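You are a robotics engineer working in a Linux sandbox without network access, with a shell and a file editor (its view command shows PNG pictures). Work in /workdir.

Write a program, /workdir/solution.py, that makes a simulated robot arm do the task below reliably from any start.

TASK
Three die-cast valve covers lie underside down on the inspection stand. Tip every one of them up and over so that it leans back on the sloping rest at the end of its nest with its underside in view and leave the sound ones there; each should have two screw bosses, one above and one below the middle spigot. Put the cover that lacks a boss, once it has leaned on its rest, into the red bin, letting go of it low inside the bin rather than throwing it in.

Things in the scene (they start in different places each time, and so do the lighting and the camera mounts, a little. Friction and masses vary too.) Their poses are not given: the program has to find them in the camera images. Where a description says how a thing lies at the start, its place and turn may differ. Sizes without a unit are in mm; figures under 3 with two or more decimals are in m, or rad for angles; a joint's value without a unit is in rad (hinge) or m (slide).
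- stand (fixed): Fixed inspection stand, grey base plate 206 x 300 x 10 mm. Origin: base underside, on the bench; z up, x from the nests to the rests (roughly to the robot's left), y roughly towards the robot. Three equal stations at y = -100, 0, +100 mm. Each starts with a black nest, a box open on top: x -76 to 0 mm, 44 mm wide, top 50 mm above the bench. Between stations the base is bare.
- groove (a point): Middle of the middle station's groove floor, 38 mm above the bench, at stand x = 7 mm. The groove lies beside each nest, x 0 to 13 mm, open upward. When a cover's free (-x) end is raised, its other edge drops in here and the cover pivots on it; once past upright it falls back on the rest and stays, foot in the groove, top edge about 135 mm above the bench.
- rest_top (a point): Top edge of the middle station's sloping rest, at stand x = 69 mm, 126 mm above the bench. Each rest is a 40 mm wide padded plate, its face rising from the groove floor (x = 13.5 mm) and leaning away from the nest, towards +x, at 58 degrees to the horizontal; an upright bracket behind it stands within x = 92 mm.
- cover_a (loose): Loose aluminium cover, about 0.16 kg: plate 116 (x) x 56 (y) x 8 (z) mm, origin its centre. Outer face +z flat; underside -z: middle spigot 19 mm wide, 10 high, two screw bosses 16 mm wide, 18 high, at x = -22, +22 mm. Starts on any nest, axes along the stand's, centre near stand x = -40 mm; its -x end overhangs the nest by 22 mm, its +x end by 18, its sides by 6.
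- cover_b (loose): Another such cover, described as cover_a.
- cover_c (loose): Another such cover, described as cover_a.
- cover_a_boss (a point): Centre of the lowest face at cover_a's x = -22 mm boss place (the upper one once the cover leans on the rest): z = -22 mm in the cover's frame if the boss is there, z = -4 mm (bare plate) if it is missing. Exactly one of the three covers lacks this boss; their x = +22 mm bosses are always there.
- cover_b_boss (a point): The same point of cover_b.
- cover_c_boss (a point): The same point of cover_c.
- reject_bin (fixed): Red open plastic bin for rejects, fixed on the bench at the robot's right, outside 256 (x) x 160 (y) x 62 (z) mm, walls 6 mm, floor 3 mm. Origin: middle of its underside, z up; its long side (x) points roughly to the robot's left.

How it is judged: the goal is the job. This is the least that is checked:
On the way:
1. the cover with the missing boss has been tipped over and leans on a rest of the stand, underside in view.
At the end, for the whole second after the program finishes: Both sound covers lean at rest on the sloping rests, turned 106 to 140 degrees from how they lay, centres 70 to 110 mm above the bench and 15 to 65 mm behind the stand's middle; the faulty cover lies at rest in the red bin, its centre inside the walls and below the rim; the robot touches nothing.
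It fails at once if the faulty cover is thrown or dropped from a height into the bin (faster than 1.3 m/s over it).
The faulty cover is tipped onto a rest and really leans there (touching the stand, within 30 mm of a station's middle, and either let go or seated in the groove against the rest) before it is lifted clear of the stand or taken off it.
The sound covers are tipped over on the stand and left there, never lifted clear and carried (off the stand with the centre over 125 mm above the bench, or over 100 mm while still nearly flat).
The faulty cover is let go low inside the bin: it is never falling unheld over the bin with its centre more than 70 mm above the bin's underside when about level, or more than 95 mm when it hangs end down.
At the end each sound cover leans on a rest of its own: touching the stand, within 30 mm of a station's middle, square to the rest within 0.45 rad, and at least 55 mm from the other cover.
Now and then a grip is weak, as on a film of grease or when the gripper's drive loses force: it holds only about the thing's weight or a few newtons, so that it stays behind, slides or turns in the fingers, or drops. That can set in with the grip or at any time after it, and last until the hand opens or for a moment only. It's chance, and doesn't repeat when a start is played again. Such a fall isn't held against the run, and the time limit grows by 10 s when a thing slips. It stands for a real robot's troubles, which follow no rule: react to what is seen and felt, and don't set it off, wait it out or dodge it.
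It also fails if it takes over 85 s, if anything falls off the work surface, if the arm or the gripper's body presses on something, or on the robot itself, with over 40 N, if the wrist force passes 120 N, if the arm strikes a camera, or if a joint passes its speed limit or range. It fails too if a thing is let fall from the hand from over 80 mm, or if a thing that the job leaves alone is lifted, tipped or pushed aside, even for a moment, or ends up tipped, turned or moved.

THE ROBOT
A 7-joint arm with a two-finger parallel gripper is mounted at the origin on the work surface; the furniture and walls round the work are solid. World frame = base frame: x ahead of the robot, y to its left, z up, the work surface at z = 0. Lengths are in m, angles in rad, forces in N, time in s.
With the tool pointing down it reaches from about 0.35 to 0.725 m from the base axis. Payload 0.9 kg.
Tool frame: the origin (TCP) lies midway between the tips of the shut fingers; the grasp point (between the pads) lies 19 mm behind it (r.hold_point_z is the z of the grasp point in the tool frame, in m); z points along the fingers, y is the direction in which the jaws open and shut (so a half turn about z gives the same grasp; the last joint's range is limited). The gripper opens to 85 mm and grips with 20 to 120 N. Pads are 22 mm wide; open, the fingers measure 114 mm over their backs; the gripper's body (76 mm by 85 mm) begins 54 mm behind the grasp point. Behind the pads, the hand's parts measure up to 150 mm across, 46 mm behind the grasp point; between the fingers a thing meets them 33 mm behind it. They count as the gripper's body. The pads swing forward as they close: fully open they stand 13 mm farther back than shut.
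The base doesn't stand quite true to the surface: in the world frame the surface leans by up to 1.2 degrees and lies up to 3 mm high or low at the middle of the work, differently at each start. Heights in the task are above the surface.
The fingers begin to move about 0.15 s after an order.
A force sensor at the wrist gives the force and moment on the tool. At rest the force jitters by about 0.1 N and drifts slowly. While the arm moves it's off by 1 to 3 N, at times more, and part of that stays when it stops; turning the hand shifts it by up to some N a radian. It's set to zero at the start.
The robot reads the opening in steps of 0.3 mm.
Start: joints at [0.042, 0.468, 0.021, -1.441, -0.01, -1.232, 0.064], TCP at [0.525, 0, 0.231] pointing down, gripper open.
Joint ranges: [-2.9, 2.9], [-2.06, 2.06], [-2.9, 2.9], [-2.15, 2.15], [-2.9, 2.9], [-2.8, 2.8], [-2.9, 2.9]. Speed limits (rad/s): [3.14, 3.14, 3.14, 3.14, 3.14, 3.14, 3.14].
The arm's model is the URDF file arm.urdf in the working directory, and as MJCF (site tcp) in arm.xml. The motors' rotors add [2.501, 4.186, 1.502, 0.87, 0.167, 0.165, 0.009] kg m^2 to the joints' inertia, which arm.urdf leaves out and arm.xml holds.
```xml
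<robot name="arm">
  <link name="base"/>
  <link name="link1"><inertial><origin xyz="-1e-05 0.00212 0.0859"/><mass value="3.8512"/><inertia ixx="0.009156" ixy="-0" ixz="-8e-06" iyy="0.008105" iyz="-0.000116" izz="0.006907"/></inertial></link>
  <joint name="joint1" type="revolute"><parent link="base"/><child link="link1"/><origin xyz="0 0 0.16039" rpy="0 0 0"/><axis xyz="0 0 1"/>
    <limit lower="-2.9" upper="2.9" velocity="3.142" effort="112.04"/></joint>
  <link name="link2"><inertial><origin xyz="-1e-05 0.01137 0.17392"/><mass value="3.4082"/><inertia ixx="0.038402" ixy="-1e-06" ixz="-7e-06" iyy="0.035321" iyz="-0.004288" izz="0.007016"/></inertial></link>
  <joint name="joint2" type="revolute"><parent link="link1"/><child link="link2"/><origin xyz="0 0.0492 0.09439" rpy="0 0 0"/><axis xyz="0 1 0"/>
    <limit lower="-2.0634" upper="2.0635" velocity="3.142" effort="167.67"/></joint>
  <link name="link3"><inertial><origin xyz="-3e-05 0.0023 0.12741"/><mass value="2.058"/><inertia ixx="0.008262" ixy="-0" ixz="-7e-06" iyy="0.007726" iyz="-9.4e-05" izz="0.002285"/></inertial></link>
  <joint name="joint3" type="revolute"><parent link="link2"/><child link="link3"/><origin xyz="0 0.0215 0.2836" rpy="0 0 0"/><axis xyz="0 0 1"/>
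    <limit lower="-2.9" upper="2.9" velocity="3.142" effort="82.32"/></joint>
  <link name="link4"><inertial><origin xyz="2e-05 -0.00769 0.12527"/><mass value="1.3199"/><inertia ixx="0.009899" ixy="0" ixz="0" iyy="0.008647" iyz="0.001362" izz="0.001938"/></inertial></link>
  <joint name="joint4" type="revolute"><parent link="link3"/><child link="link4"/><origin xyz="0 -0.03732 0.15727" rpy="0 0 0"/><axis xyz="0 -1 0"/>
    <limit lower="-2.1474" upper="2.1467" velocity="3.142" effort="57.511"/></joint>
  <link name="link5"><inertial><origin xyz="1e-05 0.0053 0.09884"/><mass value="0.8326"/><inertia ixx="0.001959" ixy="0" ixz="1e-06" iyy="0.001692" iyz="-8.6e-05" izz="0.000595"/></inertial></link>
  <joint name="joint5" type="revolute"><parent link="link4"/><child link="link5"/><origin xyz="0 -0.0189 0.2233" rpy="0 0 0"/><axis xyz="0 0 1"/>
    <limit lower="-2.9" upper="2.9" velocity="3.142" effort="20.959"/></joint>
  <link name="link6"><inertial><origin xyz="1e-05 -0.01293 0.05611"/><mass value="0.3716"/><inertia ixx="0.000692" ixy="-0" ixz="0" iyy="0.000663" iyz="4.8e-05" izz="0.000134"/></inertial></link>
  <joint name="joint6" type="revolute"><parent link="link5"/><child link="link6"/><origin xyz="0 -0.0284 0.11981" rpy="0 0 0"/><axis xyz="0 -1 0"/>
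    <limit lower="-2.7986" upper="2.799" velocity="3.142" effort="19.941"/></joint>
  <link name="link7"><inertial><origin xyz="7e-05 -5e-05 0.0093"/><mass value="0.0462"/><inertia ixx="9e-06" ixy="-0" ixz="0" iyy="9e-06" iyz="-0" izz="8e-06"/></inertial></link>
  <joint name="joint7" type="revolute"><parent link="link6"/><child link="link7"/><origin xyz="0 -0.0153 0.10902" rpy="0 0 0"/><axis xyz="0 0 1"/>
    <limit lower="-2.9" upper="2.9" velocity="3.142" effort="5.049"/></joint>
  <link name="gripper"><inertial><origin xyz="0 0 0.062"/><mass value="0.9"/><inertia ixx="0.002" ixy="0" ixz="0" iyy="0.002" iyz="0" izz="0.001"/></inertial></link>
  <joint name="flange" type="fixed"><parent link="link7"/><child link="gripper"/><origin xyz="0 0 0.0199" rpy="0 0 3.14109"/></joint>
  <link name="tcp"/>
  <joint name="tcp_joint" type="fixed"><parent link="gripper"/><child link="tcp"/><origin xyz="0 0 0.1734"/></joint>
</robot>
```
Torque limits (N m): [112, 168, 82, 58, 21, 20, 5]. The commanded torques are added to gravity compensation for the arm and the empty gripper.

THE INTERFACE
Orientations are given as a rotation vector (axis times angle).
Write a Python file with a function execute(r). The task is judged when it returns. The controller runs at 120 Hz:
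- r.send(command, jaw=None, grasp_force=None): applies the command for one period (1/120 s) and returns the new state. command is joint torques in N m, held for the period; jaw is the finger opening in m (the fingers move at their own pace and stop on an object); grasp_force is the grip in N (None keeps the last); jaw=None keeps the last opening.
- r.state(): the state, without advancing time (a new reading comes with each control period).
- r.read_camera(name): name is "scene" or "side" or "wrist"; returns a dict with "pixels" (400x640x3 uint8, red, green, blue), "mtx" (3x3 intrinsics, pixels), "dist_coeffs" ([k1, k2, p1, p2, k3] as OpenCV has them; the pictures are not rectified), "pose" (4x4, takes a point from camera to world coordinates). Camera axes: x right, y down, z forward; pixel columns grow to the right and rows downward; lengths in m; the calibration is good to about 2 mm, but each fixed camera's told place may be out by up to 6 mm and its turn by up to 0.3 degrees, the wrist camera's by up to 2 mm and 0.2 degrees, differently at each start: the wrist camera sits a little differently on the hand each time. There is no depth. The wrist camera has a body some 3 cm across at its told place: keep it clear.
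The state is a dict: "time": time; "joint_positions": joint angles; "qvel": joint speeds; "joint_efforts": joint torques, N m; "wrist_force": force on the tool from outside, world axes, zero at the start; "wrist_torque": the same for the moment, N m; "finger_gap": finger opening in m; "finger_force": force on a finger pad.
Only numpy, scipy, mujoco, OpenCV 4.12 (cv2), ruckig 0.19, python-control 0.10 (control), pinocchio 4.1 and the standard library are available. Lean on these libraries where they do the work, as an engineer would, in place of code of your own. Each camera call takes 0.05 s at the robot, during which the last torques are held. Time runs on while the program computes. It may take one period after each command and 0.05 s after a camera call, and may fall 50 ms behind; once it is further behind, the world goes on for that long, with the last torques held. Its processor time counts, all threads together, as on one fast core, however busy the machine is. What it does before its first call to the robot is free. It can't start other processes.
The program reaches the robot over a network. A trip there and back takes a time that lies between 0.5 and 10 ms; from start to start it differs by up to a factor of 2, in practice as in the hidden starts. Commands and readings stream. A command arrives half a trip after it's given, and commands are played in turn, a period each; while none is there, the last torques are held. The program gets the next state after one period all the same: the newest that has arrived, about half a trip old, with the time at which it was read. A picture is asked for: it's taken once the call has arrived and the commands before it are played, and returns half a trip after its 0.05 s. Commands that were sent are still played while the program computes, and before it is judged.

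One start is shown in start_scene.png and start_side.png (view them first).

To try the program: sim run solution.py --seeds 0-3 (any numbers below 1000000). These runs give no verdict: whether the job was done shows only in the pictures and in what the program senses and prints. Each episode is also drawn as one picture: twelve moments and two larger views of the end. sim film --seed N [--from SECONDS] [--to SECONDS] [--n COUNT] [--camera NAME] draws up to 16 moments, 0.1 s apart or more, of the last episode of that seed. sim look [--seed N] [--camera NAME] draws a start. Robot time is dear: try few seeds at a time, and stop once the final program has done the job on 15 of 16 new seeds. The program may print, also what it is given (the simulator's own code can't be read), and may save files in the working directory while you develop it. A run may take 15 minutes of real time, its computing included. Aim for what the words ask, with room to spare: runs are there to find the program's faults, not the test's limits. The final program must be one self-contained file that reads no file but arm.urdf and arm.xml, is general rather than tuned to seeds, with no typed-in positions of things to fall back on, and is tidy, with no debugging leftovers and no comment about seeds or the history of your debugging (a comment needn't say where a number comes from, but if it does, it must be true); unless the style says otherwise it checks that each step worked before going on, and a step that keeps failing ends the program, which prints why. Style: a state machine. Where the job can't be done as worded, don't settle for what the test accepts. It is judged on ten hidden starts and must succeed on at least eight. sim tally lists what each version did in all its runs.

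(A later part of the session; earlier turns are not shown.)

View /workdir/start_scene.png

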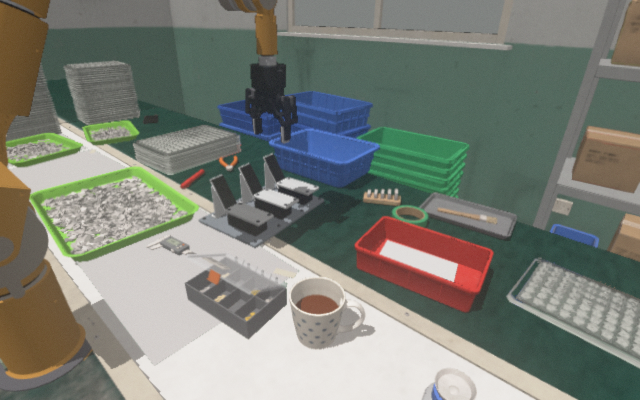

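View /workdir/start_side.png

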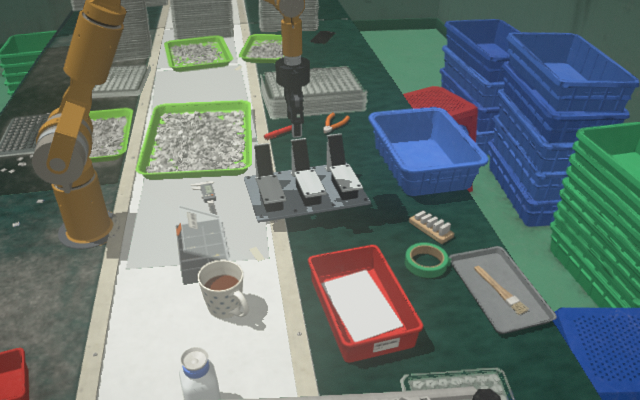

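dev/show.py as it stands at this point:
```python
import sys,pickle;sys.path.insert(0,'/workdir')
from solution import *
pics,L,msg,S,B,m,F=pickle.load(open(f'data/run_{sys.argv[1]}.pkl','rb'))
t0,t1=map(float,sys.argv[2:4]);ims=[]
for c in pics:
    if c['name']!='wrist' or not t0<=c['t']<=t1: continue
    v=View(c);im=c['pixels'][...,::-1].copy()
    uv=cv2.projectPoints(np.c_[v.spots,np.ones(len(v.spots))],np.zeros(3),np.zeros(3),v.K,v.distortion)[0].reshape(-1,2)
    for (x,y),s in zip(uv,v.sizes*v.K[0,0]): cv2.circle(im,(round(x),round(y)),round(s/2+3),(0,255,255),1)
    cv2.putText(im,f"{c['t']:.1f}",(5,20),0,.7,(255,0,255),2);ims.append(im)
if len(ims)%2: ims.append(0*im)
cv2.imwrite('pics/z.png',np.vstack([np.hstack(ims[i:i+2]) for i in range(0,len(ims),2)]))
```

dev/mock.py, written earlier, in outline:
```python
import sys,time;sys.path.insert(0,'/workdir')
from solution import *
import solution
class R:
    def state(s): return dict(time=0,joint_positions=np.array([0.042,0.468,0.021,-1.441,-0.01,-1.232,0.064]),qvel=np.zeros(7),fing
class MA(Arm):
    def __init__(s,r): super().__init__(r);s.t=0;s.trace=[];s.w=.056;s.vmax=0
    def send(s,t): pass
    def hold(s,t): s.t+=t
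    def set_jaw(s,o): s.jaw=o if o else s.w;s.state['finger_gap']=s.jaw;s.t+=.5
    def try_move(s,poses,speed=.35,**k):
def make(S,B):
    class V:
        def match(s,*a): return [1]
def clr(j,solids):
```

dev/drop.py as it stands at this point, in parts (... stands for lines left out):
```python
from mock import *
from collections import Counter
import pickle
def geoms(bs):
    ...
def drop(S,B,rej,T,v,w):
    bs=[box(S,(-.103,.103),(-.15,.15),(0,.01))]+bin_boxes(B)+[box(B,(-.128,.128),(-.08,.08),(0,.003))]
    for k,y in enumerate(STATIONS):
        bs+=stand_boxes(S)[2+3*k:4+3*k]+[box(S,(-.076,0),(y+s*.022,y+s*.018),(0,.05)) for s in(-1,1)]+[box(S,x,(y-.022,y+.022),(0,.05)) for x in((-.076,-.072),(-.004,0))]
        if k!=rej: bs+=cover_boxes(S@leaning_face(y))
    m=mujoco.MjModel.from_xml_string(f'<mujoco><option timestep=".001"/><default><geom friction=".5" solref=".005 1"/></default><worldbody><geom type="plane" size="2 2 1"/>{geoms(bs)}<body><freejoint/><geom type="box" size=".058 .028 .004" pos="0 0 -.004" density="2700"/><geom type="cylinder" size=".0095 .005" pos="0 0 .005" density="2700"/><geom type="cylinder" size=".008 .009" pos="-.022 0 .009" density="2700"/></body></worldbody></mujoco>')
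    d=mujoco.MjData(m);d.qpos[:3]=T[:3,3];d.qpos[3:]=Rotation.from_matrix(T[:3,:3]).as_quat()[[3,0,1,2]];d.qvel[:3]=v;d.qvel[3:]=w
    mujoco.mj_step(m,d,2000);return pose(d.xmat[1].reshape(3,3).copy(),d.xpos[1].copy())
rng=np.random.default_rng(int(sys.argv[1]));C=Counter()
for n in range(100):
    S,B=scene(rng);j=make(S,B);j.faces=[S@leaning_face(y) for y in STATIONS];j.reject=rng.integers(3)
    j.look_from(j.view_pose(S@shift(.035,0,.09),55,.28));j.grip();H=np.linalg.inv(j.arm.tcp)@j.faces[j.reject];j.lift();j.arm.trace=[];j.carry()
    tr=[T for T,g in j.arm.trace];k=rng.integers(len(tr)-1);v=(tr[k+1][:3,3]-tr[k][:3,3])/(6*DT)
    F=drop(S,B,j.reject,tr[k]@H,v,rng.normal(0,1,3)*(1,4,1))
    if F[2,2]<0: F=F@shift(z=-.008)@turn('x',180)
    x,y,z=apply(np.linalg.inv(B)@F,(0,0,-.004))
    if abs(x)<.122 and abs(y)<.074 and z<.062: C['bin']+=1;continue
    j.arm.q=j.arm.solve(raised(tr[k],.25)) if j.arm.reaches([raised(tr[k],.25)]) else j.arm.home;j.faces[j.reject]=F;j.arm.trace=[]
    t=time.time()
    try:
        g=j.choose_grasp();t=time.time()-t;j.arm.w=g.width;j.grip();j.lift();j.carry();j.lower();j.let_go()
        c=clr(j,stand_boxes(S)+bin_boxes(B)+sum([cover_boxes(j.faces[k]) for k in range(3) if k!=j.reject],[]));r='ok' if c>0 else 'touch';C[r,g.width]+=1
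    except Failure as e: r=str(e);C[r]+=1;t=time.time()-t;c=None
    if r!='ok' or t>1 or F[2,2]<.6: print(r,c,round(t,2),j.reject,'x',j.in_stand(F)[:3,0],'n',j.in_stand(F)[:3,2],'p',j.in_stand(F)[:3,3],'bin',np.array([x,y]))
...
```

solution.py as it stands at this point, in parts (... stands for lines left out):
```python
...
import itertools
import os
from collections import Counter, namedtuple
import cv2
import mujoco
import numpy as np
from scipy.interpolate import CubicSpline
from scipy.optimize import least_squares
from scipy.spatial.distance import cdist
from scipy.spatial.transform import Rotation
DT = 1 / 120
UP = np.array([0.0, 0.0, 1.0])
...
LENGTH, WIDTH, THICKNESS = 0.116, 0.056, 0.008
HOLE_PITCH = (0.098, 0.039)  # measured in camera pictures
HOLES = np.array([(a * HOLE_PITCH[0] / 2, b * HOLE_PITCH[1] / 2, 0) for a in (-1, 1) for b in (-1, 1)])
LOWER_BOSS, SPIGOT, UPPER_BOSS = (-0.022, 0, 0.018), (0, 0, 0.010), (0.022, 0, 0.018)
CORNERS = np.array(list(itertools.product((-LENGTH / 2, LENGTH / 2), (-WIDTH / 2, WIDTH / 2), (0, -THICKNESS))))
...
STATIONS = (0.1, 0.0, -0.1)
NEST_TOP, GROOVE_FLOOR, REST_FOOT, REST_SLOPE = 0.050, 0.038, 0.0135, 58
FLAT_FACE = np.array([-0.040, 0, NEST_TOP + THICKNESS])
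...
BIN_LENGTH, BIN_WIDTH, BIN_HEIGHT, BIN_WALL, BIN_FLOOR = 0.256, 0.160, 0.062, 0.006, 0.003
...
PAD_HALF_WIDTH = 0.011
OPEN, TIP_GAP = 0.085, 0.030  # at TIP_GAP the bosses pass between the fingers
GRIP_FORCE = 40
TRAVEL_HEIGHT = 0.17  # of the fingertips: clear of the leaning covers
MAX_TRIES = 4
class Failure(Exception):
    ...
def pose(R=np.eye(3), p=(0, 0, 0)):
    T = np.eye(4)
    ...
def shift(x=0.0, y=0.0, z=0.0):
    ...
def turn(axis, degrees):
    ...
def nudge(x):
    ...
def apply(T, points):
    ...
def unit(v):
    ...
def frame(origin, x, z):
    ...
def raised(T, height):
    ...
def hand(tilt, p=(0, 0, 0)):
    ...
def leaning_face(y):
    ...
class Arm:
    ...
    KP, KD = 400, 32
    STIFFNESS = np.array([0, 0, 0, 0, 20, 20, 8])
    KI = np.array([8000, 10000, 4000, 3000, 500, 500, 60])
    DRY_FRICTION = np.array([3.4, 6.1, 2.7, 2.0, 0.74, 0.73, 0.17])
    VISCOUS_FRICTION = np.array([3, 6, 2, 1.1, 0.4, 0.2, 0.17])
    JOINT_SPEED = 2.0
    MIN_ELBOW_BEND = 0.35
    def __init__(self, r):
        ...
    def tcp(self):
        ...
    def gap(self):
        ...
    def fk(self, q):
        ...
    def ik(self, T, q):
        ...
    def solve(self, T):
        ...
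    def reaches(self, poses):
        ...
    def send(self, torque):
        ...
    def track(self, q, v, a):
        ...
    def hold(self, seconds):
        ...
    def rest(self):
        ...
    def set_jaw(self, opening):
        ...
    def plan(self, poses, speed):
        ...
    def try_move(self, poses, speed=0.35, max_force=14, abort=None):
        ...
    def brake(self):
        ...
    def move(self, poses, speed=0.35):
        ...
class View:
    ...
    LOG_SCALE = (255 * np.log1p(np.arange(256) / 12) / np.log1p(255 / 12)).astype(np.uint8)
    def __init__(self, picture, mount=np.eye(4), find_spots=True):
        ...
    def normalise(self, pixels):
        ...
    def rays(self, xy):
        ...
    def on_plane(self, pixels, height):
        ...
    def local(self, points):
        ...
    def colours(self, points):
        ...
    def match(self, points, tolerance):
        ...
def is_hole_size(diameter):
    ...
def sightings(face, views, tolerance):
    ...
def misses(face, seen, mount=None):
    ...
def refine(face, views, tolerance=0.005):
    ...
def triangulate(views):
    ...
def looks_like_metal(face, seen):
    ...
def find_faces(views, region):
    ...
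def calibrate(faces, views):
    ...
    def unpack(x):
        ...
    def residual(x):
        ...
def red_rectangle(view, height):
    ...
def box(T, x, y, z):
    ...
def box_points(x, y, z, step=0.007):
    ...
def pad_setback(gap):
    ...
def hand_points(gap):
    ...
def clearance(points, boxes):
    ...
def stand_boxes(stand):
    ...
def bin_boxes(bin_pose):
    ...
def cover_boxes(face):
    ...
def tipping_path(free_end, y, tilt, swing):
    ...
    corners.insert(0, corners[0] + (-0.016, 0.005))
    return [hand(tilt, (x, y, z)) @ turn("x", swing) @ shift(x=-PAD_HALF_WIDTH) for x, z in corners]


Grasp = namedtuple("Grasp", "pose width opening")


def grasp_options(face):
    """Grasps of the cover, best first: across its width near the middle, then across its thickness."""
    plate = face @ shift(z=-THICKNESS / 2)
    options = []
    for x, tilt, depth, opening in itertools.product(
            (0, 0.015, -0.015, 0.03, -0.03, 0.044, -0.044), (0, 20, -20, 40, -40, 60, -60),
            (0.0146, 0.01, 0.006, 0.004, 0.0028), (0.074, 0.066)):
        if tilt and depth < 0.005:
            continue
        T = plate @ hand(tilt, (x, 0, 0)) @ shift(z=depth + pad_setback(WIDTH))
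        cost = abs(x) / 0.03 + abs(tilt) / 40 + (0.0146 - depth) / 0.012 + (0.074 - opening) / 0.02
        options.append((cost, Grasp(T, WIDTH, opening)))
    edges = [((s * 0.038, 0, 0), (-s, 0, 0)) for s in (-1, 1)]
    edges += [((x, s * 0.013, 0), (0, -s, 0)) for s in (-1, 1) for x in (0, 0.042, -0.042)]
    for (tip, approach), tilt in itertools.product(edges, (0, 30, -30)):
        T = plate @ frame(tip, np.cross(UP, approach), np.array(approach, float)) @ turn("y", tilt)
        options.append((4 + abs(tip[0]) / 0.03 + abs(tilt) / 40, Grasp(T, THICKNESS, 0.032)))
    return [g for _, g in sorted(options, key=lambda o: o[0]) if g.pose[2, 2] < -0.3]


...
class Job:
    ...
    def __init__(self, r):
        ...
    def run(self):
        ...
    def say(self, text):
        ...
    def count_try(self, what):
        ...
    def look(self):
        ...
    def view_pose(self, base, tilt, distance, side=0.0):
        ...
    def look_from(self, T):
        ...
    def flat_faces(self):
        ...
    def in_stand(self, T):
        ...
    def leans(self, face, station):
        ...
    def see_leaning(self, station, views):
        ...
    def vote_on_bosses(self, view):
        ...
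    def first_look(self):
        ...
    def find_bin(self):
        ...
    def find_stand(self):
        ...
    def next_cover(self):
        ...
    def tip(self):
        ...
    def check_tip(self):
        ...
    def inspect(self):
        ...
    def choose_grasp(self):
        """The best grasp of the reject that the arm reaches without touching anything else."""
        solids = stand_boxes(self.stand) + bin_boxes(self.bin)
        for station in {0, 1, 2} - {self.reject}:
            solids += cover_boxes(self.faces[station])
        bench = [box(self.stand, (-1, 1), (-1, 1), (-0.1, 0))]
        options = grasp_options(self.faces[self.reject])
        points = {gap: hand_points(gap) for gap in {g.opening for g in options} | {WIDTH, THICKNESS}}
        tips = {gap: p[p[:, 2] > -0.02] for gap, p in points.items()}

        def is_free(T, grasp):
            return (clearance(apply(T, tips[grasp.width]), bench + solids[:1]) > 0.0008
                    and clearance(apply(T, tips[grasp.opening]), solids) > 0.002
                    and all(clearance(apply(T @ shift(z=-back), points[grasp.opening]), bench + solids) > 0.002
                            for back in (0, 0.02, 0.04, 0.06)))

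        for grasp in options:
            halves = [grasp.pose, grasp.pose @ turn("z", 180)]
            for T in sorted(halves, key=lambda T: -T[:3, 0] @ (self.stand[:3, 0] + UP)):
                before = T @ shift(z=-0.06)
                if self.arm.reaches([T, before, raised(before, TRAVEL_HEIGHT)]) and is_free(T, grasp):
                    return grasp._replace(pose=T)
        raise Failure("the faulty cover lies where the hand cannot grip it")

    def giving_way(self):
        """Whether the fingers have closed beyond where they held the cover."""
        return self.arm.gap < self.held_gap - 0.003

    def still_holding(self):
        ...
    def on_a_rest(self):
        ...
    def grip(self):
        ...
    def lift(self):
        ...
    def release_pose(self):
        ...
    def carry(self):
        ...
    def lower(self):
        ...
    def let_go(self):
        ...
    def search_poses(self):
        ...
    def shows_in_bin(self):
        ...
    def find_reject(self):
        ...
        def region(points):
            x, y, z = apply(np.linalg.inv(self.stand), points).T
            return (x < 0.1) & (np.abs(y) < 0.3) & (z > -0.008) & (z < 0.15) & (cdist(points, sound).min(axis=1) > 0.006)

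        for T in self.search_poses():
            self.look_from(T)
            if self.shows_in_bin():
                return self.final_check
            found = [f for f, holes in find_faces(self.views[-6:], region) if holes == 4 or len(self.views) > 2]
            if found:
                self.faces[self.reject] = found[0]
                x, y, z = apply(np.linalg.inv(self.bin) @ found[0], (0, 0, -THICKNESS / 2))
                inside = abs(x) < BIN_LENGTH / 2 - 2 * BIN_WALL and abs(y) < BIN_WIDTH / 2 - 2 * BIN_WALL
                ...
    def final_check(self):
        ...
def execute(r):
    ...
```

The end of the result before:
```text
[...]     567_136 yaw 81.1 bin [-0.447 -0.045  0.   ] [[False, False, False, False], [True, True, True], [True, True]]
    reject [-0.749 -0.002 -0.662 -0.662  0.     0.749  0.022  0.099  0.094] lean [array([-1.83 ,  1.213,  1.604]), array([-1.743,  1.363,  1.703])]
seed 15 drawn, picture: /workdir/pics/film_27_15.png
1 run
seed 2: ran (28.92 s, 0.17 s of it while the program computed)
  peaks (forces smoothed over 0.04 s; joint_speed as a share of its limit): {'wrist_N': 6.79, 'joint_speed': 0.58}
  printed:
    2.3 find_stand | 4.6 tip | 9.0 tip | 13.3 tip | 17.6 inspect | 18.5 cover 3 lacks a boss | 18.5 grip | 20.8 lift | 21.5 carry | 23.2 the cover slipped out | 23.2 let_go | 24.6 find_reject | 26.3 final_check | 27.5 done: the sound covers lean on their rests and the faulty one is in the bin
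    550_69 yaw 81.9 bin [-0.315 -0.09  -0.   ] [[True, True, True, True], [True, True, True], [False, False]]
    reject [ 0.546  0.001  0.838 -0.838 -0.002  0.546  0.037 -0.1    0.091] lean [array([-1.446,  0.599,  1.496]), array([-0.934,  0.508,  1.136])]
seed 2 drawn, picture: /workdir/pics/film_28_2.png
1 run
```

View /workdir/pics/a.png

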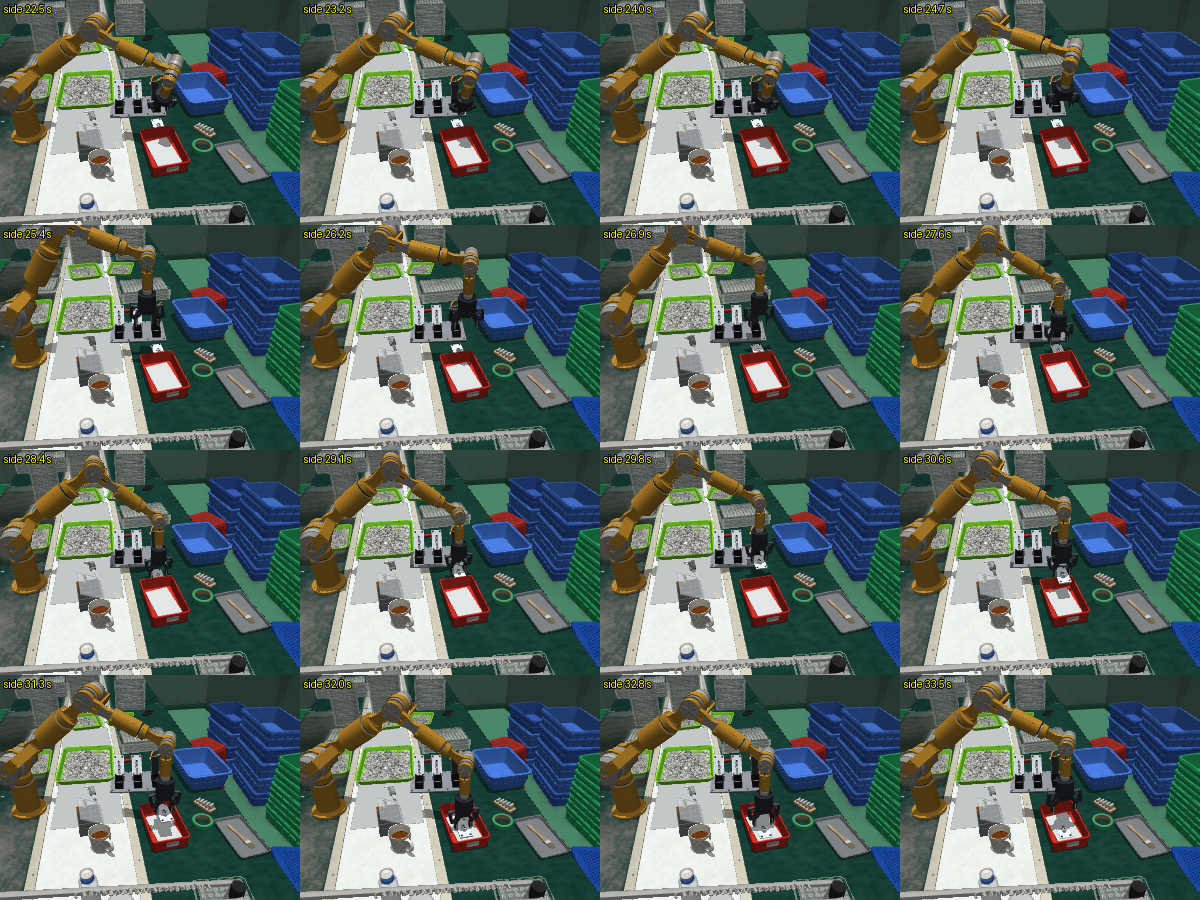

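```bash
cd /workdir; python3 dev/show.py 573_77 24 30; cat > dev/off6.py <<'E'
from mock import *
import pickle
pics,L,msg,S,B,m,F=pickle.load(open(f'data/run_573_77.pkl','rb'))
W=[View(c,m) for c in pics if c['t']>24]
P=apply(np.linalg.inv(S),triangulate(W));print(P[P[:,0]<-.12]*1e3);f,s=refine(F[2],W);print(misses(f,s),(np.linalg.inv(S)@f))
j=make(S,B);j.faces=F;j.reject=2;g=j.choose_grasp();print(j.in_stand(g.pose),g[1:])
E
python3 dev/off6.py
```

View /workdir/pics/z.png

```text
[[-144.966  -92.042    8.2  ]
 [-244.517  -53.583    7.849]
 [-243.108  -92.633    7.909]
 [-216.175  -72.998   26.016]
 [-145.2    -53.074    8.368]]
[ 0.217  0.13  -0.108  0.047  0.394 -0.159  0.091  0.102 -0.284 -0.016 -0.017  0.304 -0.287 -0.704  0.031  0.03 ] [[-1.     0.006  0.007 -0.194]
 [-0.007 -0.998 -0.069 -0.073]
 [ 0.007 -0.069  0.998  0.009]
 [ 0.     0.     0.     1.   ]]
Traceback (most recent call last):
  File "/workdir/dev/off6.py", line 6, in <module>
    j=make(S,B);j.faces=F;j.reject=2;g=j.choose_grasp();print(j.in_stand(g.pose),g[1:])
                                       ~~~~~~~~~~~~~~^^
  File "/workdir/solution.py", line 765, in choose_grasp
    raise Failure("the faulty cover lies where the hand cannot grip it")
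solution.Failure: the faulty cover lies where the hand cannot grip it
```

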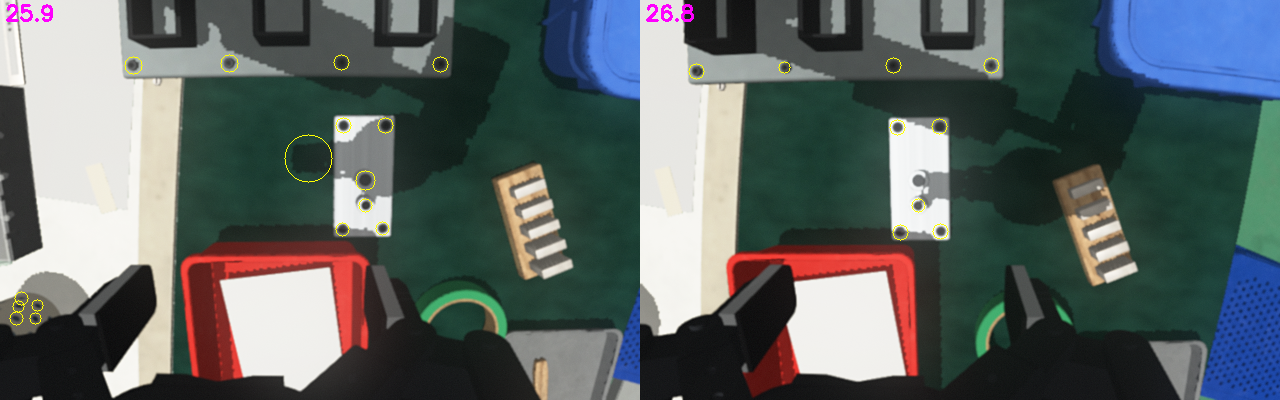

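```bash
cd /workdir; python3 - <<'E'
s=open('solution.py').read()
a=s.index("def grasp_options(face):"); b=s.index("    edges = [((s * 0.038")
s=s[:a]+'''def grasp_options(face, up):
    """Grasps of the cover, best first: across its width near the middle, then across its thickness."""
    plate = face @ shift(z=-THICKNESS / 2)
    roll_to_level = np.clip(np.degrees(np.arctan2(-face[:3, 1] @ up, face[:3, 2] @ up)), -20, 20)
    options = []
    for x, tilt, roll, depth, opening in itertools.product(
            (0, 0.015, -0.015, 0.03, -0.03, 0.044, -0.044), (0, 20, -20, 40, -40, 60, -60), (0, roll_to_level),
            (0.0146, 0.01, 0.006, 0.004, 0.003, 0.002, 0.001), (0.074, 0.066)):
        if depth < WIDTH / 2 * abs(np.sin(np.radians(roll))) - 0.001 or (tilt and depth < 0.005):
            continue
        T = plate @ turn("x", roll) @ hand(tilt, (x, 0, 0)) @ shift(z=depth + pad_setback(WIDTH))
        cost = abs(x) / 0.03 + abs(tilt) / 40 + abs(roll) / 40 + np.log(0.0146 / depth) / 2 + (0.074 - opening) / 0.02
        options.append((cost, Grasp(T, WIDTH, opening)))
'''+s[b:]
s=s.replace("options = grasp_options(self.faces[self.reject])","options = grasp_options(self.faces[self.reject], self.stand[:3, 2])")
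s=s.replace('''            found = [f for f, holes in find_faces(self.views[-6:], region) if holes == 4 or len(self.views) > 2]
            if found:
                self.faces[self.reject] = found[0]
                x, y, z = apply(np.linalg.inv(self.bin) @ found[0], (0, 0, -THICKNESS / 2))
''','''            found = find_faces(self.views[-6:], region) if len(self.views) >= 3 else []
            if found:
                face = self.faces[self.reject] = found[0][0]
                x, y, z = apply(np.linalg.inv(self.bin) @ face, (0, 0, -THICKNESS / 2))
''')
a=s.index("        def is_free(T, grasp):"); b=s.index("        raise Failure(\"the faulty cover lies where")
s=s[:a]+'''        def is_free(T, grasp):
            return all(clearance(apply(T @ shift(z=-back), points[grasp.opening]), bench + solids) > 0.002
                       for back in (0, 0.02, 0.04, 0.06))

        for grasp in options:
            if (clearance(apply(grasp.pose, tips[grasp.width]), bench + solids[:1]) < 0.0008
                    or clearance(apply(grasp.pose, tips[grasp.opening]), solids) < 0.002):
                continue
            halves = [grasp.pose, grasp.pose @ turn("z", 180)]
            for T in sorted(halves, key=lambda T: -T[:3, 0] @ (self.stand[:3, 0] + UP)):
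                before = T @ shift(z=-0.06)
                if self.arm.reaches([T, before, raised(before, TRAVEL_HEIGHT)]) and is_free(T, grasp):
                    return grasp._replace(pose=T)
'''+s[b:]
open('solution.py','w').write(s)
s=open('dev/drop.py').read()
s=s.replace("    j.arm.q=j.arm.solve(raised","    F=F@nudge(np.r_[rng.normal(0,.0005,3),rng.normal(0,1,3)*(.03,.01,.01)])\n    j.arm.q=j.arm.solve(raised").replace("if r!='ok' or t>1 or F[2,2]<.6","if r!='ok' or t>1")
s=s.replace("j.grip();j.lift();j.carry();j.lower();j.let_go()\n        c=clr(j,stand_boxes(S)+bin_boxes(B)+sum([cover_boxes(j.faces[k]) for k in range(3) if k!=j.reject],[]));r='ok' if c>0 else 'touch'","so=stand_boxes(S)+bin_boxes(B)+sum([cover_boxes(j.faces[k]) for k in range(3) if k!=j.reject],[]);c=[(f(),clr(j,so))[1] for f in (j.grip,j.lift,j.carry,j.lower,j.let_go)];r='ok' if min(c)>0 else 'touch'")
open('dev/drop.py','w').write(s)
E
python3 dev/off6.py | tail -4; export OMP_NUM_THREADS=1 OPENBLAS_NUM_THREADS=1; for i in 0 1 2 3; do python3 dev/drop.py $i >/tmp/d$i & done; wait; cat /tmp/d[0-3]; wc -l solution.py
```

```text
[[ 1.     0.007 -0.007 -0.194]
 [ 0.007 -1.    -0.    -0.073]
 [-0.007 -0.    -1.    -0.003]
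 [ 0.     0.     0.     1.   ]] (0.056, 0.074)
touch [np.float64(8.6), np.float64(-0.3), np.float64(16.0), np.float64(13.1), np.float64(8.0)] 0.14 1 x [0.968 0.252 0.015] n [-0.007 -0.035  0.999] p [-0.045  0.002  0.058] bin [0.381 0.028]
touch [np.float64(3.0), np.float64(-0.5), np.float64(14.9), np.float64(13.1), np.float64(8.0)] 0.11 1 x [0.754 0.366 0.546] n [-0.59   0.013  0.807] p [-0.097  0.043  0.045] bin [0.315 0.028]
the faulty cover lies where the hand cannot grip it None 0.17 2 x [0.185 0.983 0.001] n [ 0.03  -0.007  1.   ] p [-0.183 -0.034  0.008] bin [ 0.167 -0.047]
touch [np.float64(5.4), np.float64(-0.1), np.float64(24.8), np.float64(13.1), np.float64(8.0)] 0.14 2 x [ 1.    -0.001  0.01 ] n [-0.01  -0.056  0.998] p [-0.038 -0.118  0.058] bin [ 0.412 -0.199]
the faulty cover lies where the hand cannot grip it None 0.3 2 x [-0.989  0.151  0.   ] n [0.099 0.648 0.755] p [-0.304 -0.019  0.024] bin [ 0.191 -0.025]
touch [np.float64(6.6), np.float64(-3.0), np.float64(18.3), np.float64(13.1), np.float64(8.0)] 0.11 1 x [ 0.91  -0.274  0.31 ] n [-0.413 -0.561  0.717] p [-0.016 -0.002  0.074] bin [0.349 0.029]
touch [np.float64(8.0), np.float64(-1.0), np.float64(8.3), np.float64(13.1), np.float64(8.0)] 0.14 0 x [ 0.755 -0.009  0.656] n [-0.656 -0.004  0.755] p [-0.094  0.093  0.044] bin [0.32  0.172]
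touch [np.float64(2.7), np.float64(-2.0), np.float64(17.0), np.float64(13.1), np.float64(8.0)] 0.12 2 x [ 0.999  0.048 -0.008] n [ 0.008 -0.001  1.   ] p [-0.413  0.062  0.07 ] bin [ 0.08  -0.047]
Counter({('ok', 0.056): 57, 'bin': 35, ('touch', 0.056): 6, 'the faulty cover lies where the hand cannot grip it': 2})
touch [np.float64(7.8), np.float64(-0.8), np.float64(17.0), np.float64(13.1), np.float64(8.0)] 0.15 2 x [ 1.     0.007 -0.006] n [0.006 0.048 0.999] p [-0.038 -0.093  0.059] bin [ 0.276 -0.059]
the faulty cover lies where the hand cannot grip it None 0.79 0 x [-0.028 -1.    -0.001] n [ 0.013 -0.001  1.   ] p [-0.24  -0.052  0.008] bin [ 0.178 -0.056]
touch [np.float64(2.4), np.float64(-1.8), np.float64(7.5), np.float64(13.1), np.float64(8.0)] 0.19 0 x [ 0.555 -0.07  -0.829] n [ 0.82  -0.117  0.56 ] p [-0.192  0.016  0.053] bin [0.141 0.041]
the faulty cover lies where the hand cannot grip it None 0.12 0 x [0.996 0.086 0.016] n [-0.072  0.713  0.698] p [-0.041  0.049  0.036] bin [0.322 0.067]
touch [np.float64(6.8), np.float64(-1.9), np.float64(16.5), np.float64(13.1), np.float64(8.0)] 0.12 0 x [1.    0.005 0.006] n [-0.006 -0.022  1.   ] p [-0.039  0.092  0.058] bin [0.426 0.055]
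the faulty cover lies where the hand cannot grip it None 0.11 1 x [0.996 0.085 0.008] n [-0.065  0.692  0.719] p [-0.033 -0.05   0.036] bin [ 0.328 -0.058]
Counter({('ok', 0.056): 48, 'bin': 46, ('touch', 0.056): 3, 'the faulty cover lies where the hand cannot grip it': 3})
a path leaves the arm's reach None 1799219234.93 2 x [-0.77   0.044  0.636] n [ 0.637 -0.008  0.771] p [-0.151 -0.085  0.043] bin [ 0.16  -0.044]
touch [np.float64(3.4), np.float64(-4.6), np.float64(16.8), np.float64(13.1), np.float64(8.0)] 0.11 1 x [ 0.894 -0.364  0.263] n [-0.393 -0.353  0.849] p [-0.013 -0.001  0.073] bin [ 0.321 -0.023]
touch [np.float64(6.1), np.float64(-2.7), np.float64(18.4), np.float64(13.1), np.float64(8.0)] 0.18 2 x [-0.999 -0.031 -0.013] n [-0.013 -0.012  1.   ] p [-0.043 -0.109  0.059] bin [ 0.308 -0.107]
touch [np.float64(2.1), np.float64(-2.2), np.float64(8.1), np.float64(13.1), np.float64(8.0)] 0.13 1 x [ 0.469  0.    -0.883] n [ 0.883 -0.007  0.469] p [-0.241 -0.035  0.055] bin [0.137 0.036]
Counter({('ok', 0.056): 51, 'bin': 45, ('touch', 0.056): 3, "a path leaves the arm's reach": 1})
the faulty cover lies where the hand cannot grip it None 0.33 1 x [-0.867 -0.499  0.01 ] n [ 0.348 -0.589  0.73 ] p [-0.256 -0.042  0.025] bin [ 0.189 -0.034]
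touch [np.float64(6.0), np.float64(-2.1), np.float64(-1.5), np.float64(13.1), np.float64(8.0)] 0.14 1 x [ 0.527 -0.036  0.849] n [-0.846  0.072  0.528] p [0.036 0.011 0.091] bin [0.407 0.02 ]
the faulty cover lies where the hand cannot grip it None 0.22 0 x [-0.993  0.115 -0.001] n [-0.079 -0.68   0.729] p [-0.185  0.06   0.025] bin [0.193 0.06 ]
touch [np.float64(8.1), np.float64(-0.9), np.float64(16.8), np.float64(13.1), np.float64(8.0)] 0.13 2 x [0.996 0.091 0.011] n [-0.01  -0.011  1.   ] p [-0.041 -0.094  0.058] bin [ 0.357 -0.079]
the faulty cover lies where the hand cannot grip it None 0.12 1 x [0.997 0.078 0.008] n [-0.063  0.733  0.678] p [-0.043 -0.05   0.036] bin [ 0.356 -0.087]
Counter({('ok', 0.056): 60, 'bin': 35, 'the faulty cover lies where the hand cannot grip it': 3, ('touch', 0.056): 2})
933 solution.py
```

```bash
cd /workdir; python3 - <<'E'
s=open('solution.py').read()
s=s.replace("tips[grasp.width]), bench + solids[:1]) < 0.0008","tips[grasp.width]), bench + solids) < 0.0008")
open('solution.py','w').write(s)
E
export OMP_NUM_THREADS=1 OPENBLAS_NUM_THREADS=1; for i in 0 1 2 3; do python3 dev/drop.py $i >/tmp/d$i & done; wait; cat /tmp/d[0-3] | grep -v "^the faulty"; grep -n "^def \|^class \|    def " solution.py | awk -F'[ (:]+' '{print $3}' | sort | uniq -d; awk 'length>120' solution.py; sed -n '495,940p' solution.py
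```

```text
Counter({('ok', 0.056): 63, 'bin': 35, 'the faulty cover lies where the hand cannot grip it': 2})
Counter({('ok', 0.056): 51, 'bin': 46, 'the faulty cover lies where the hand cannot grip it': 3})
a path leaves the arm's reach None 1799219326.23 2 x [-0.77   0.044  0.636] n [ 0.637 -0.008  0.771] p [-0.151 -0.085  0.043] bin [ 0.16  -0.044]
Counter({('ok', 0.056): 54, 'bin': 45, "a path leaves the arm's reach": 1})
Counter({('ok', 0.056): 62, 'bin': 35, 'the faulty cover lies where the hand cannot grip it': 3})
__init__
            if self.arm.reaches([above] + path[:2]) and all(clearance(apply(T, points), walls) > 0.005 for T in path[:2]):
            if len(lacking) == 1 and sum(share > 0.6 for share in shares) == 2 and self.see_leaning(lacking[0], self.views):
            return (x < 0.1) & (np.abs(y) < 0.3) & (z > -0.008) & (z < 0.15) & (cdist(points, sound).min(axis=1) > 0.006)
    about the normal of those upper sides, which shortens the arm's reach.
    """
    slope = np.radians(90 - tilt)
    overlap = 0.0095 / np.cos(slope)
    corners = []
    for angle in np.radians([0, 10, 20, 30, 40, 55, 70, 85, 100, 114]):
        along = np.array([-np.cos(angle), np.sin(angle)])
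        if angle < np.radians(45):
            edge = np.array([0, NEST_TOP]) - free_end * along
        else:
            edge = np.array([np.interp(np.degrees(angle), [45, 90], [0.011, 0.0055]), GROOVE_FLOOR]) + LENGTH * along
        steeper = max(angle, slope)
        corners.append(edge - overlap * np.array([-np.cos(steeper), np.sin(steeper)]))
    corners[0] = corners[0] - (0, 0.004)
    corners.insert(0, corners[0] + (-0.016, 0.005))
    return [hand(tilt, (x, y, z)) @ turn("x", swing) @ shift(x=-PAD_HALF_WIDTH) for x, z in corners]


Grasp = namedtuple("Grasp", "pose width opening")


def grasp_options(face, up):
    """Grasps of the cover, best first: across its width near the middle, then across its thickness."""
    plate = face @ shift(z=-THICKNESS / 2)
    roll_to_level = np.clip(np.degrees(np.arctan2(-face[:3, 1] @ up, face[:3, 2] @ up)), -20, 20)
    options = []
    for x, tilt, roll, depth, opening in itertools.product(
            (0, 0.015, -0.015, 0.03, -0.03, 0.044, -0.044), (0, 20, -20, 40, -40, 60, -60), (0, roll_to_level),
            (0.0146, 0.01, 0.006, 0.004, 0.003, 0.002, 0.001), (0.074, 0.066)):
        if depth < WIDTH / 2 * abs(np.sin(np.radians(roll))) - 0.001 or (tilt and depth < 0.005):
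            continue
        T = plate @ turn("x", roll) @ hand(tilt, (x, 0, 0)) @ shift(z=depth + pad_setback(WIDTH))
        cost = abs(x) / 0.03 + abs(tilt) / 40 + abs(roll) / 40 + np.log(0.0146 / depth) / 2 + (0.074 - opening) / 0.02
        options.append((cost, Grasp(T, WIDTH, opening)))
    edges = [((s * 0.038, 0, 0), (-s, 0, 0)) for s in (-1, 1)]
    edges += [((x, s * 0.013, 0), (0, -s, 0)) for s in (-1, 1) for x in (0, 0.042, -0.042)]
    for (tip, approach), tilt in itertools.product(edges, (0, 30, -30)):
        T = plate @ frame(tip, np.cross(UP, approach), np.array(approach, float)) @ turn("y", tilt)
        options.append((4 + abs(tip[0]) / 0.03 + abs(tilt) / 40, Grasp(T, THICKNESS, 0.032)))
    return [g for _, g in sorted(options, key=lambda o: o[0]) if g.pose[2, 2] < -0.3]


# --------------------------------------------------------------------------------------- job

class Job:
    """The state machine: each state is a method that returns the next state, or None when done."""

    def __init__(self, r):
        self.r, self.arm = r, Arm(r)
        self.tries = Counter()
        self.mount = np.eye(4)  # correction to the wrist camera's told pose
        self.camera = None  # the wrist camera in the tool frame
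        self.stand = self.bin = None
        self.views = []  # taken since a cover was last moved
        self.faces = []  # by station
        self.leaning = [False] * 3
        self.boss_votes = [[], [], []]
        self.station = None  # of the cover being tipped
        self.reject = None  # station of the faulty cover
        self.grasp = self.held_gap = None
        self.last_seen = None  # where the faulty cover left the hand

    def run(self):
        state = self.first_look
        while state:
            self.say(state.__name__)
            state = state()

    def say(self, text):
        print(f"{self.arm.state['time']:5.1f} s  {text}")

    def count_try(self, what):
        self.tries[what] += 1
        if self.tries[what] > MAX_TRIES:
            raise Failure(f"could not {what} in {MAX_TRIES} tries")

    # ---- looking

    def look(self):
        self.arm.rest()
        self.views.append(View(self.r.read_camera("wrist"), self.mount))
        return self.views[-1]

    def view_pose(self, base, tilt, distance, side=0.0):
        """The hand pose that shows the origin of `base` above the fingers in the wrist picture."""
        target = apply(self.camera, distance * unit(np.array([0, -0.13, 1])))
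        return base @ hand(tilt, (0, side, 0)) @ shift(*-target)

    def look_from(self, T):
        """Take a picture from T, going there above the covers; None if T is out of reach."""
        T = raised(T, TRAVEL_HEIGHT - 0.02)
        if not self.arm.reaches([T]):
            return None
        if self.arm.tcp[2, 3] < TRAVEL_HEIGHT - 0.06:
            self.arm.move([raised(self.arm.tcp, TRAVEL_HEIGHT)])
        self.arm.move([T], speed=0.5)
        return self.look()

    def flat_faces(self):
        """The covers that lie level at the height of the nests, their x axes to the robot's left."""
        found = find_faces(self.views, lambda p: np.abs(p[:, 2] - FLAT_FACE[2]) < 0.02)
        return [f if f[1, 0] > 0 else f @ turn("z", 180) for f, holes in found if holes == 4 and f[2, 2] > 0.97]

    def in_stand(self, T):
        return np.linalg.inv(self.stand) @ T

    def leans(self, face, station):
        """Whether a face is that of a cover seated on the station's rest."""
        error = np.linalg.inv(self.stand @ leaning_face(STATIONS[station])) @ face
        x, y, z = np.abs(error[:3, 3])
        return x < 0.012 and y < 0.02 and z < 0.01 and error[2, 2] > 0.98 and abs(error[0, 0]) > 0.96

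    def see_leaning(self, station, views):
        """Whether the views show the station's cover on its rest; if so, its pose is updated."""
        face, seen = refine(self.faces[station], views, 0.008)
        if len({i for _, i, _ in seen}) < 4:
            y = STATIONS[station]
            found = find_faces(views, lambda p: np.abs(apply(np.linalg.inv(self.stand), p)[:, 1] - y) < 0.05)
            face = next((f for f, _ in found if self.leans(f, station)), None)
        if face is None or not self.leans(face, station):
            return False
        self.faces[station] = face if face[2, 0] > 0 else face @ turn("z", 180)
        return True

    def vote_on_bosses(self, view):
        """Note for each leaning cover whose lower boss is seen whether its upper boss is seen too."""
        for station in np.nonzero(self.leaning)[0]:
            face, seen = refine(self.faces[station], [view])
            bosses = {i for i, _ in view.match(apply(face, [LOWER_BOSS, UPPER_BOSS]), 0.003)}
            if len(seen) == 4 and 0 in bosses:
                self.boss_votes[station].append(1 in bosses)

    # ---- states: finding things

    def first_look(self):
        """Find at least one cover from near the start pose."""
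        start = self.arm.tcp
        self.camera = np.linalg.inv(start) @ self.look().told_pose
        for offset in ((0.05, 0.05, 0.04), (0.05, -0.03, 0.08), (0.0, 0.12, 0.1), (0.1, 0.12, 0.1)):
            self.look_from(shift(*offset) @ start)
            self.faces = self.flat_faces()
            if self.faces:
                return self.find_bin
        raise Failure("no cover is to be seen")

    def find_bin(self):
        """Find the bin roughly with the fixed cameras, then measure its rim from above."""
        self.arm.rest()
        fixed = [View(self.r.read_camera(name), find_spots=False) for name in ("side", "scene")]
        error, centre, _ = min((red_rectangle(v, BIN_HEIGHT * 0.7) for v in fixed), key=lambda e: e[0])
        if error > 0.12:
            raise Failure("the red bin is not to be seen")
        for distance in (0.35, 0.4, 0.44):
            view = self.look_from(self.view_pose(shift(*centre), 5, distance))
            error, seen_at, along = red_rectangle(view, BIN_HEIGHT) if view else (np.inf, None, None)
            if error < 0.015:
                self.bin = (view, seen_at)
                return self.find_stand
            if seen_at is not None:
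                centre = seen_at
        raise Failure("the bin's rim could not be measured")

    def find_stand(self):
        """Measure all three covers, and from them the stand and the level of the bench."""
        for tilt, side in ((5, 0), (36, 0), (20, 0.06), (20, -0.06), (5, 0.1), (5, -0.1)):
            middle = np.mean([f[:3, 3] for f in self.faces], axis=0)
            self.look_from(self.view_pose(frame(middle, self.faces[0][:3, 0], UP), tilt, 0.32, side))
            self.faces = self.flat_faces() or self.faces
            if len(self.faces) == 3 and tilt > 5:
                break
        if len(self.faces) != 3:
            raise Failure(f"{len(self.faces)} covers were found instead of 3")
        self.faces.sort(key=lambda f: f[0, 3])
        self.mount, self.faces = calibrate(self.faces, self.views)
        holes = np.vstack([apply(f, HOLES) for f in self.faces])
        normal = np.linalg.svd(holes - holes.mean(axis=0))[2][2]
        normal *= np.sign(normal[2])
        row = self.faces[0][:3, 3] - self.faces[2][:3, 3]
        self.stand = frame(holes.mean(axis=0), np.cross(row, normal), normal) @ shift(*-FLAT_FACE)
        if any(np.linalg.norm(self.in_stand(f)[:3, 3] - FLAT_FACE - (0, y, 0)) > 0.012
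               for f, y in zip(self.faces, STATIONS)):
            raise Failure("the covers do not lie in a row on the nests")
        view, centre = self.bin
        view.pose = view.told_pose @ self.mount
        bench_height = centre[2] - (centre - self.stand[:3, 3]) @ normal
        _, centre, along = red_rectangle(view, bench_height + BIN_HEIGHT)
        self.bin = frame(centre, along, normal) @ shift(z=-BIN_HEIGHT)
        return self.next_cover

    # ---- states: tipping and inspecting

    def next_cover(self):
        if all(self.leaning):
            return self.inspect
        self.station = self.leaning.index(False)
        return self.tip

    def tip(self):
        """Hook the fingers under the free end and raise it until the cover falls on its rest."""
        self.count_try(f"tip cover {self.station + 1}")
        x, y, _ = self.in_stand(self.faces[self.station])[:3, 3]
        points, walls = hand_points(TIP_GAP), bin_boxes(self.bin)
        for tilt, swing in itertools.product((42, 37, 32, 27, 23), (0, 6, -6, 12, -12)):
            path = [self.stand @ T for T in tipping_path(x - LENGTH / 2, y, tilt, swing)]
            above = self.stand @ shift(-0.012, 0, 0.05) @ self.in_stand(path[0])
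            if self.arm.reaches([above] + path[:2]) and all(clearance(apply(T, points), walls) > 0.005 for T in path[:2]):
                break
        else:
            raise Failure(f"there is no room to tip cover {self.station + 1}")
        self.arm.jaw = TIP_GAP
        self.arm.move([above, path[0]])
        self.views = []
        if not (self.arm.try_move(path[1:2]) and self.arm.try_move(path[2:], speed=0.11)):
            self.say("the cover jammed")
            self.arm.move([self.stand @ shift(x=-0.025) @ self.in_stand(self.arm.tcp)], speed=0.05)
        self.faces[self.station] = self.stand @ leaning_face(y)
        return self.check_tip

    def check_tip(self):
        """See that the cover leans on its rest; if it fell back on the nest, tip it again."""
        y = STATIONS[self.station]
        for tilt, side in ((45, 0), (30, 0.05), (20, -0.05)):
            view = self.look_from(self.view_pose(self.stand @ shift(0.03, y, 0.085), tilt, 0.27, side))
            if view and self.see_leaning(self.station, self.views):
                self.leaning[self.station] = True
                self.vote_on_bosses(view)
                return self.next_cover
        for face in self.flat_faces():
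            if abs(self.in_stand(face)[1, 3] - y) < 0.02:
                self.faces[self.station] = face
                return self.tip
        raise Failure(f"cover {self.station + 1} is neither on its rest nor on its nest")

    def inspect(self):
        """Look at the undersides until it is plain which cover lacks its upper boss."""
        for tilt, side in ((55, 0), (45, 0.06), (50, -0.06), (35, 0), (55, 0.1), (55, -0.1)):
            view = self.look_from(self.view_pose(self.stand @ shift(0.035, 0, 0.09), tilt, 0.28, side))
            if view:
                self.vote_on_bosses(view)
            shares = [np.mean(votes) if len(votes) >= 2 else np.nan for votes in self.boss_votes]
            lacking = [s for s in range(3) if shares[s] < 0.3]
            if len(lacking) == 1 and sum(share > 0.6 for share in shares) == 2 and self.see_leaning(lacking[0], self.views):
                self.reject = lacking[0]
                self.say(f"cover {self.reject + 1} lacks a boss")
                return self.grip
        raise Failure(f"the bosses could not be made out (seen or not, by cover: {self.boss_votes})")

    # ---- states: taking the reject to the bin

    def choose_grasp(self):
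        """The best grasp of the reject that the arm reaches without touching anything else."""
        solids = stand_boxes(self.stand) + bin_boxes(self.bin)
        for station in {0, 1, 2} - {self.reject}:
            solids += cover_boxes(self.faces[station])
        bench = [box(self.stand, (-1, 1), (-1, 1), (-0.1, 0))]
        options = grasp_options(self.faces[self.reject], self.stand[:3, 2])
        points = {gap: hand_points(gap) for gap in {g.opening for g in options} | {WIDTH, THICKNESS}}
        tips = {gap: p[p[:, 2] > -0.02] for gap, p in points.items()}

        def is_free(T, grasp):
            return all(clearance(apply(T @ shift(z=-back), points[grasp.opening]), bench + solids) > 0.002
                       for back in (0, 0.02, 0.04, 0.06))

        for grasp in options:
            if (clearance(apply(grasp.pose, tips[grasp.width]), bench + solids) < 0.0008
                    or clearance(apply(grasp.pose, tips[grasp.opening]), solids) < 0.002):
                continue
            halves = [grasp.pose, grasp.pose @ turn("z", 180)]
            for T in sorted(halves, key=lambda T: -T[:3, 0] @ (self.stand[:3, 0] + UP)):
                before = T @ shift(z=-0.06)
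                if self.arm.reaches([T, before, raised(before, TRAVEL_HEIGHT)]) and is_free(T, grasp):
                    return grasp._replace(pose=T)
        raise Failure("the faulty cover lies where the hand cannot grip it")

    def giving_way(self):
        """Whether the fingers have closed beyond where they held the cover."""
        return self.arm.gap < self.held_gap - 0.003

    def still_holding(self):
        """Let the fingers finish closing, and tell whether anything is left between them."""
        if self.giving_way():
            self.last_seen = self.arm.tcp[:3, 3]
            self.arm.set_jaw(0)
            self.held_gap = self.arm.gap
        return self.held_gap > THICKNESS / 2

    def on_a_rest(self):
        return any(self.leans(self.faces[self.reject], station) for station in range(3))

    def grip(self):
        self.count_try("pick up the faulty cover")
        self.grasp = self.choose_grasp()
        self.last_seen = self.faces[self.reject][:3, 3]
        self.arm.jaw = self.grasp.opening
        before = self.grasp.pose @ shift(z=-0.06)
        above = raised(before, TRAVEL_HEIGHT - 0.02)
        self.arm.move([above, before] if above[2, 3] > before[2, 3] + 0.01 else [before])
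        self.views = []
        arrived = self.arm.try_move([self.grasp.pose], speed=0.07, max_force=9)
        if not arrived and np.linalg.norm(self.arm.tcp[:3, 3] - self.grasp.pose[:3, 3]) > 0.003:
            self.say("the fingers met something on the way in")
            return self.let_go
        self.arm.set_jaw(0)
        self.held_gap = self.arm.gap
        if abs(self.arm.gap - self.grasp.width) > 0.004 or self.arm.state["finger_force"] < GRIP_FORCE / 3:
            self.say("the grip is not firm")
            return self.let_go
        return self.lift

    def lift(self):
        """Lift the reject a little and see that it has come along; if not, set it back."""
        face, start = self.faces[self.reject], self.arm.tcp
        way = 0.028 * UP
        if self.on_a_rest():
            way = 0.027 * face[:3, 0] * np.sign(face[2, 0]) + 0.005 * face[:3, 2]
        lifted = self.arm.try_move([shift(*way) @ start], speed=0.06, max_force=20, abort=self.giving_way)
        if lifted:
            holes = apply(face, HOLES) + way
            in_sight = holes[apply(np.linalg.inv(self.arm.tcp), holes)[:, 0] > 0.025]
            if self.grasp.width == THICKNESS or not len(in_sight) or self.look().match(in_sight, 0.007):
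                return self.carry
        self.say("the cover slipped")
        if self.still_holding():
            self.arm.try_move([start], speed=0.05, max_force=7, abort=self.giving_way)
        return self.let_go

    def release_pose(self):
        """The upright hand pose that holds the reject in the middle of the bin, just off the floor."""
        in_hand = np.linalg.inv(self.grasp.pose) @ self.faces[self.reject]
        corners = apply(in_hand, CORNERS)
        lowest = max(corners[:, 2].max(), -pad_setback(self.grasp.width))
        middle = corners.mean(axis=0)
        options = [self.bin @ turn("z", yaw) @ hand(0, (0, 0, BIN_FLOOR + 0.006)) @ shift(-middle[0], 0, -lowest)
                   for yaw in (0, 180)]
        joints = [self.arm.solve(T) for T in options]
        turns = [np.inf if q is None else abs(q[6] - self.arm.q[6]) for q in joints]
        return options[int(np.argmin(turns))]

    def carry(self):
        """Bring the reject over the bin, high enough for it to clear the rim should it swing down."""
        over_bin = shift(z=BIN_HEIGHT + 0.035) @ self.release_pose()
        for attempt in range(MAX_TRIES):
            here = self.arm.tcp
            if attempt == 0 and self.on_a_rest():
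                legs = [[shift(*(0.004 * UP - 0.05 * self.stand[:3, 0])) @ here, over_bin]]
            else:
                legs = [[raised(here, over_bin[2, 3])], [over_bin]]
            if all(self.arm.try_move(leg, speed=0.25, abort=self.giving_way) for leg in legs):
                return self.lower
            if not self.still_holding():
                self.say("the cover slipped out")
                return self.let_go
            self.say("the cover has shifted or caught on something: going higher")
            over_bin = shift(z=0.04) @ over_bin
        raise Failure("the way to the bin is blocked")

    def lower(self):
        """Lower the reject to the bin's floor, or until it rests on it if it has shifted in the hand."""
        release, stopped_at = self.release_pose(), np.inf
        self.last_seen = release[:3, 3]
        while not self.arm.try_move([release], speed=0.09, max_force=8, abort=self.giving_way):
            if not self.still_holding():
                self.say("the cover slipped out")
                break
            if stopped_at - self.arm.tcp[2, 3] < 0.004:
                self.say("the cover has touched down early")
                break
            stopped_at = self.arm.tcp[2, 3]
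        return self.let_go

    def let_go(self):
        self.arm.set_jaw(self.grasp.width + 0.011)
        self.arm.move([self.arm.tcp @ shift(z=-0.06)], speed=0.2)
        self.arm.jaw = OPEN
        return self.find_reject

    def search_poses(self):
        """Hand poses that show first where the reject was last seen, then all the way to the bin."""
        x, y, _ = apply(np.linalg.inv(self.stand), self.last_seen)
        here = self.stand @ shift(x, y, 0.07 if x > -0.03 else 0.02)
        nests = self.stand @ shift(-0.05, 0, 0.03)
        between = pose(self.stand[:3, :3], (nests[:3, 3] + self.bin[:3, 3]) / 2)
        tilt = 38 if x > -0.03 else 5
        stops = [(here, tilt, 0.04), (here, tilt + 5, -0.04), (here, 22, 0), (self.bin, 5, 0.04), (self.bin, 5, -0.04),
                 (between, 5, 0.05), (between, 12, -0.05), (nests, 5, 0.06), (nests, 35, -0.06)]
        stops += [(base @ turn("z", yaw), tilt, side) for base in (here, between)
                  for yaw, tilt in ((-80, 30), (-80, -25), (0, 40)) for side in (0.04, -0.04)]
        for base, tilt, side in stops:
            options = (self.view_pose(base @ turn("z", yaw), tilt, 0.33, side) for yaw in (0, -30, -60))
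            yield from itertools.islice((T for T in options if self.arm.reaches([T])), 1)

    def shows_in_bin(self):
        """Whether two neighbouring holes or bores lie low in the bin, whose liner may hide the others."""
        points = apply(np.linalg.inv(self.bin), triangulate(self.views))
        points = points[np.all(np.abs(points - (0, 0, 0.02)) < (BIN_LENGTH / 2, BIN_WIDTH / 2, 0.017), axis=1)]
        apart = cdist(points, points)
        return any((np.abs(apart - pitch) < 0.0015).any()
                   for pitch in (HOLE_PITCH[1], np.linalg.norm(np.subtract(SPIGOT, LOWER_BOSS))))

    def find_reject(self):
        """Find where the reject came to lie: in the bin, or somewhere to be picked up from."""
        self.views = []
        sound = np.vstack([apply(self.faces[s], [*HOLES, LOWER_BOSS, SPIGOT, UPPER_BOSS])
                           for s in {0, 1, 2} - {self.reject}])

        def region(points):
            x, y, z = apply(np.linalg.inv(self.stand), points).T
            return (x < 0.1) & (np.abs(y) < 0.3) & (z > -0.008) & (z < 0.15) & (cdist(points, sound).min(axis=1) > 0.006)

        for T in self.search_poses():
            self.look_from(T)
            if self.shows_in_bin():
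                return self.final_check
            found = find_faces(self.views[-6:], region) if len(self.views) >= 3 else []
            if found:
                face = self.faces[self.reject] = found[0][0]
                x, y, z = apply(np.linalg.inv(self.bin) @ face, (0, 0, -THICKNESS / 2))
                inside = abs(x) < BIN_LENGTH / 2 - 2 * BIN_WALL and abs(y) < BIN_WIDTH / 2 - 2 * BIN_WALL
                return self.final_check if inside and z < BIN_HEIGHT - 0.006 else self.grip
        raise Failure("the faulty cover is not to be found")

    def final_check(self):
        """See that both sound covers still lean on their rests."""
        self.views = []
        for tilt, side in ((35, 0), (45, 0.05), (45, -0.05)):
            self.look_from(self.view_pose(self.stand @ shift(0.035, 0, 0.09), tilt, 0.32, side))
            if all(self.see_leaning(s, self.views) for s in {0, 1, 2} - {self.reject}):
                self.say("done: the sound covers lean on their rests and the faulty one is in the bin")
                return None
        raise Failure("a sound cover no longer leans on its rest")


def execute(r):
    job = Job(r)
    try:
        job.run()
    except Failure as reason:
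        job.say(f"stopped: {reason}")
    job.arm.rest()
```

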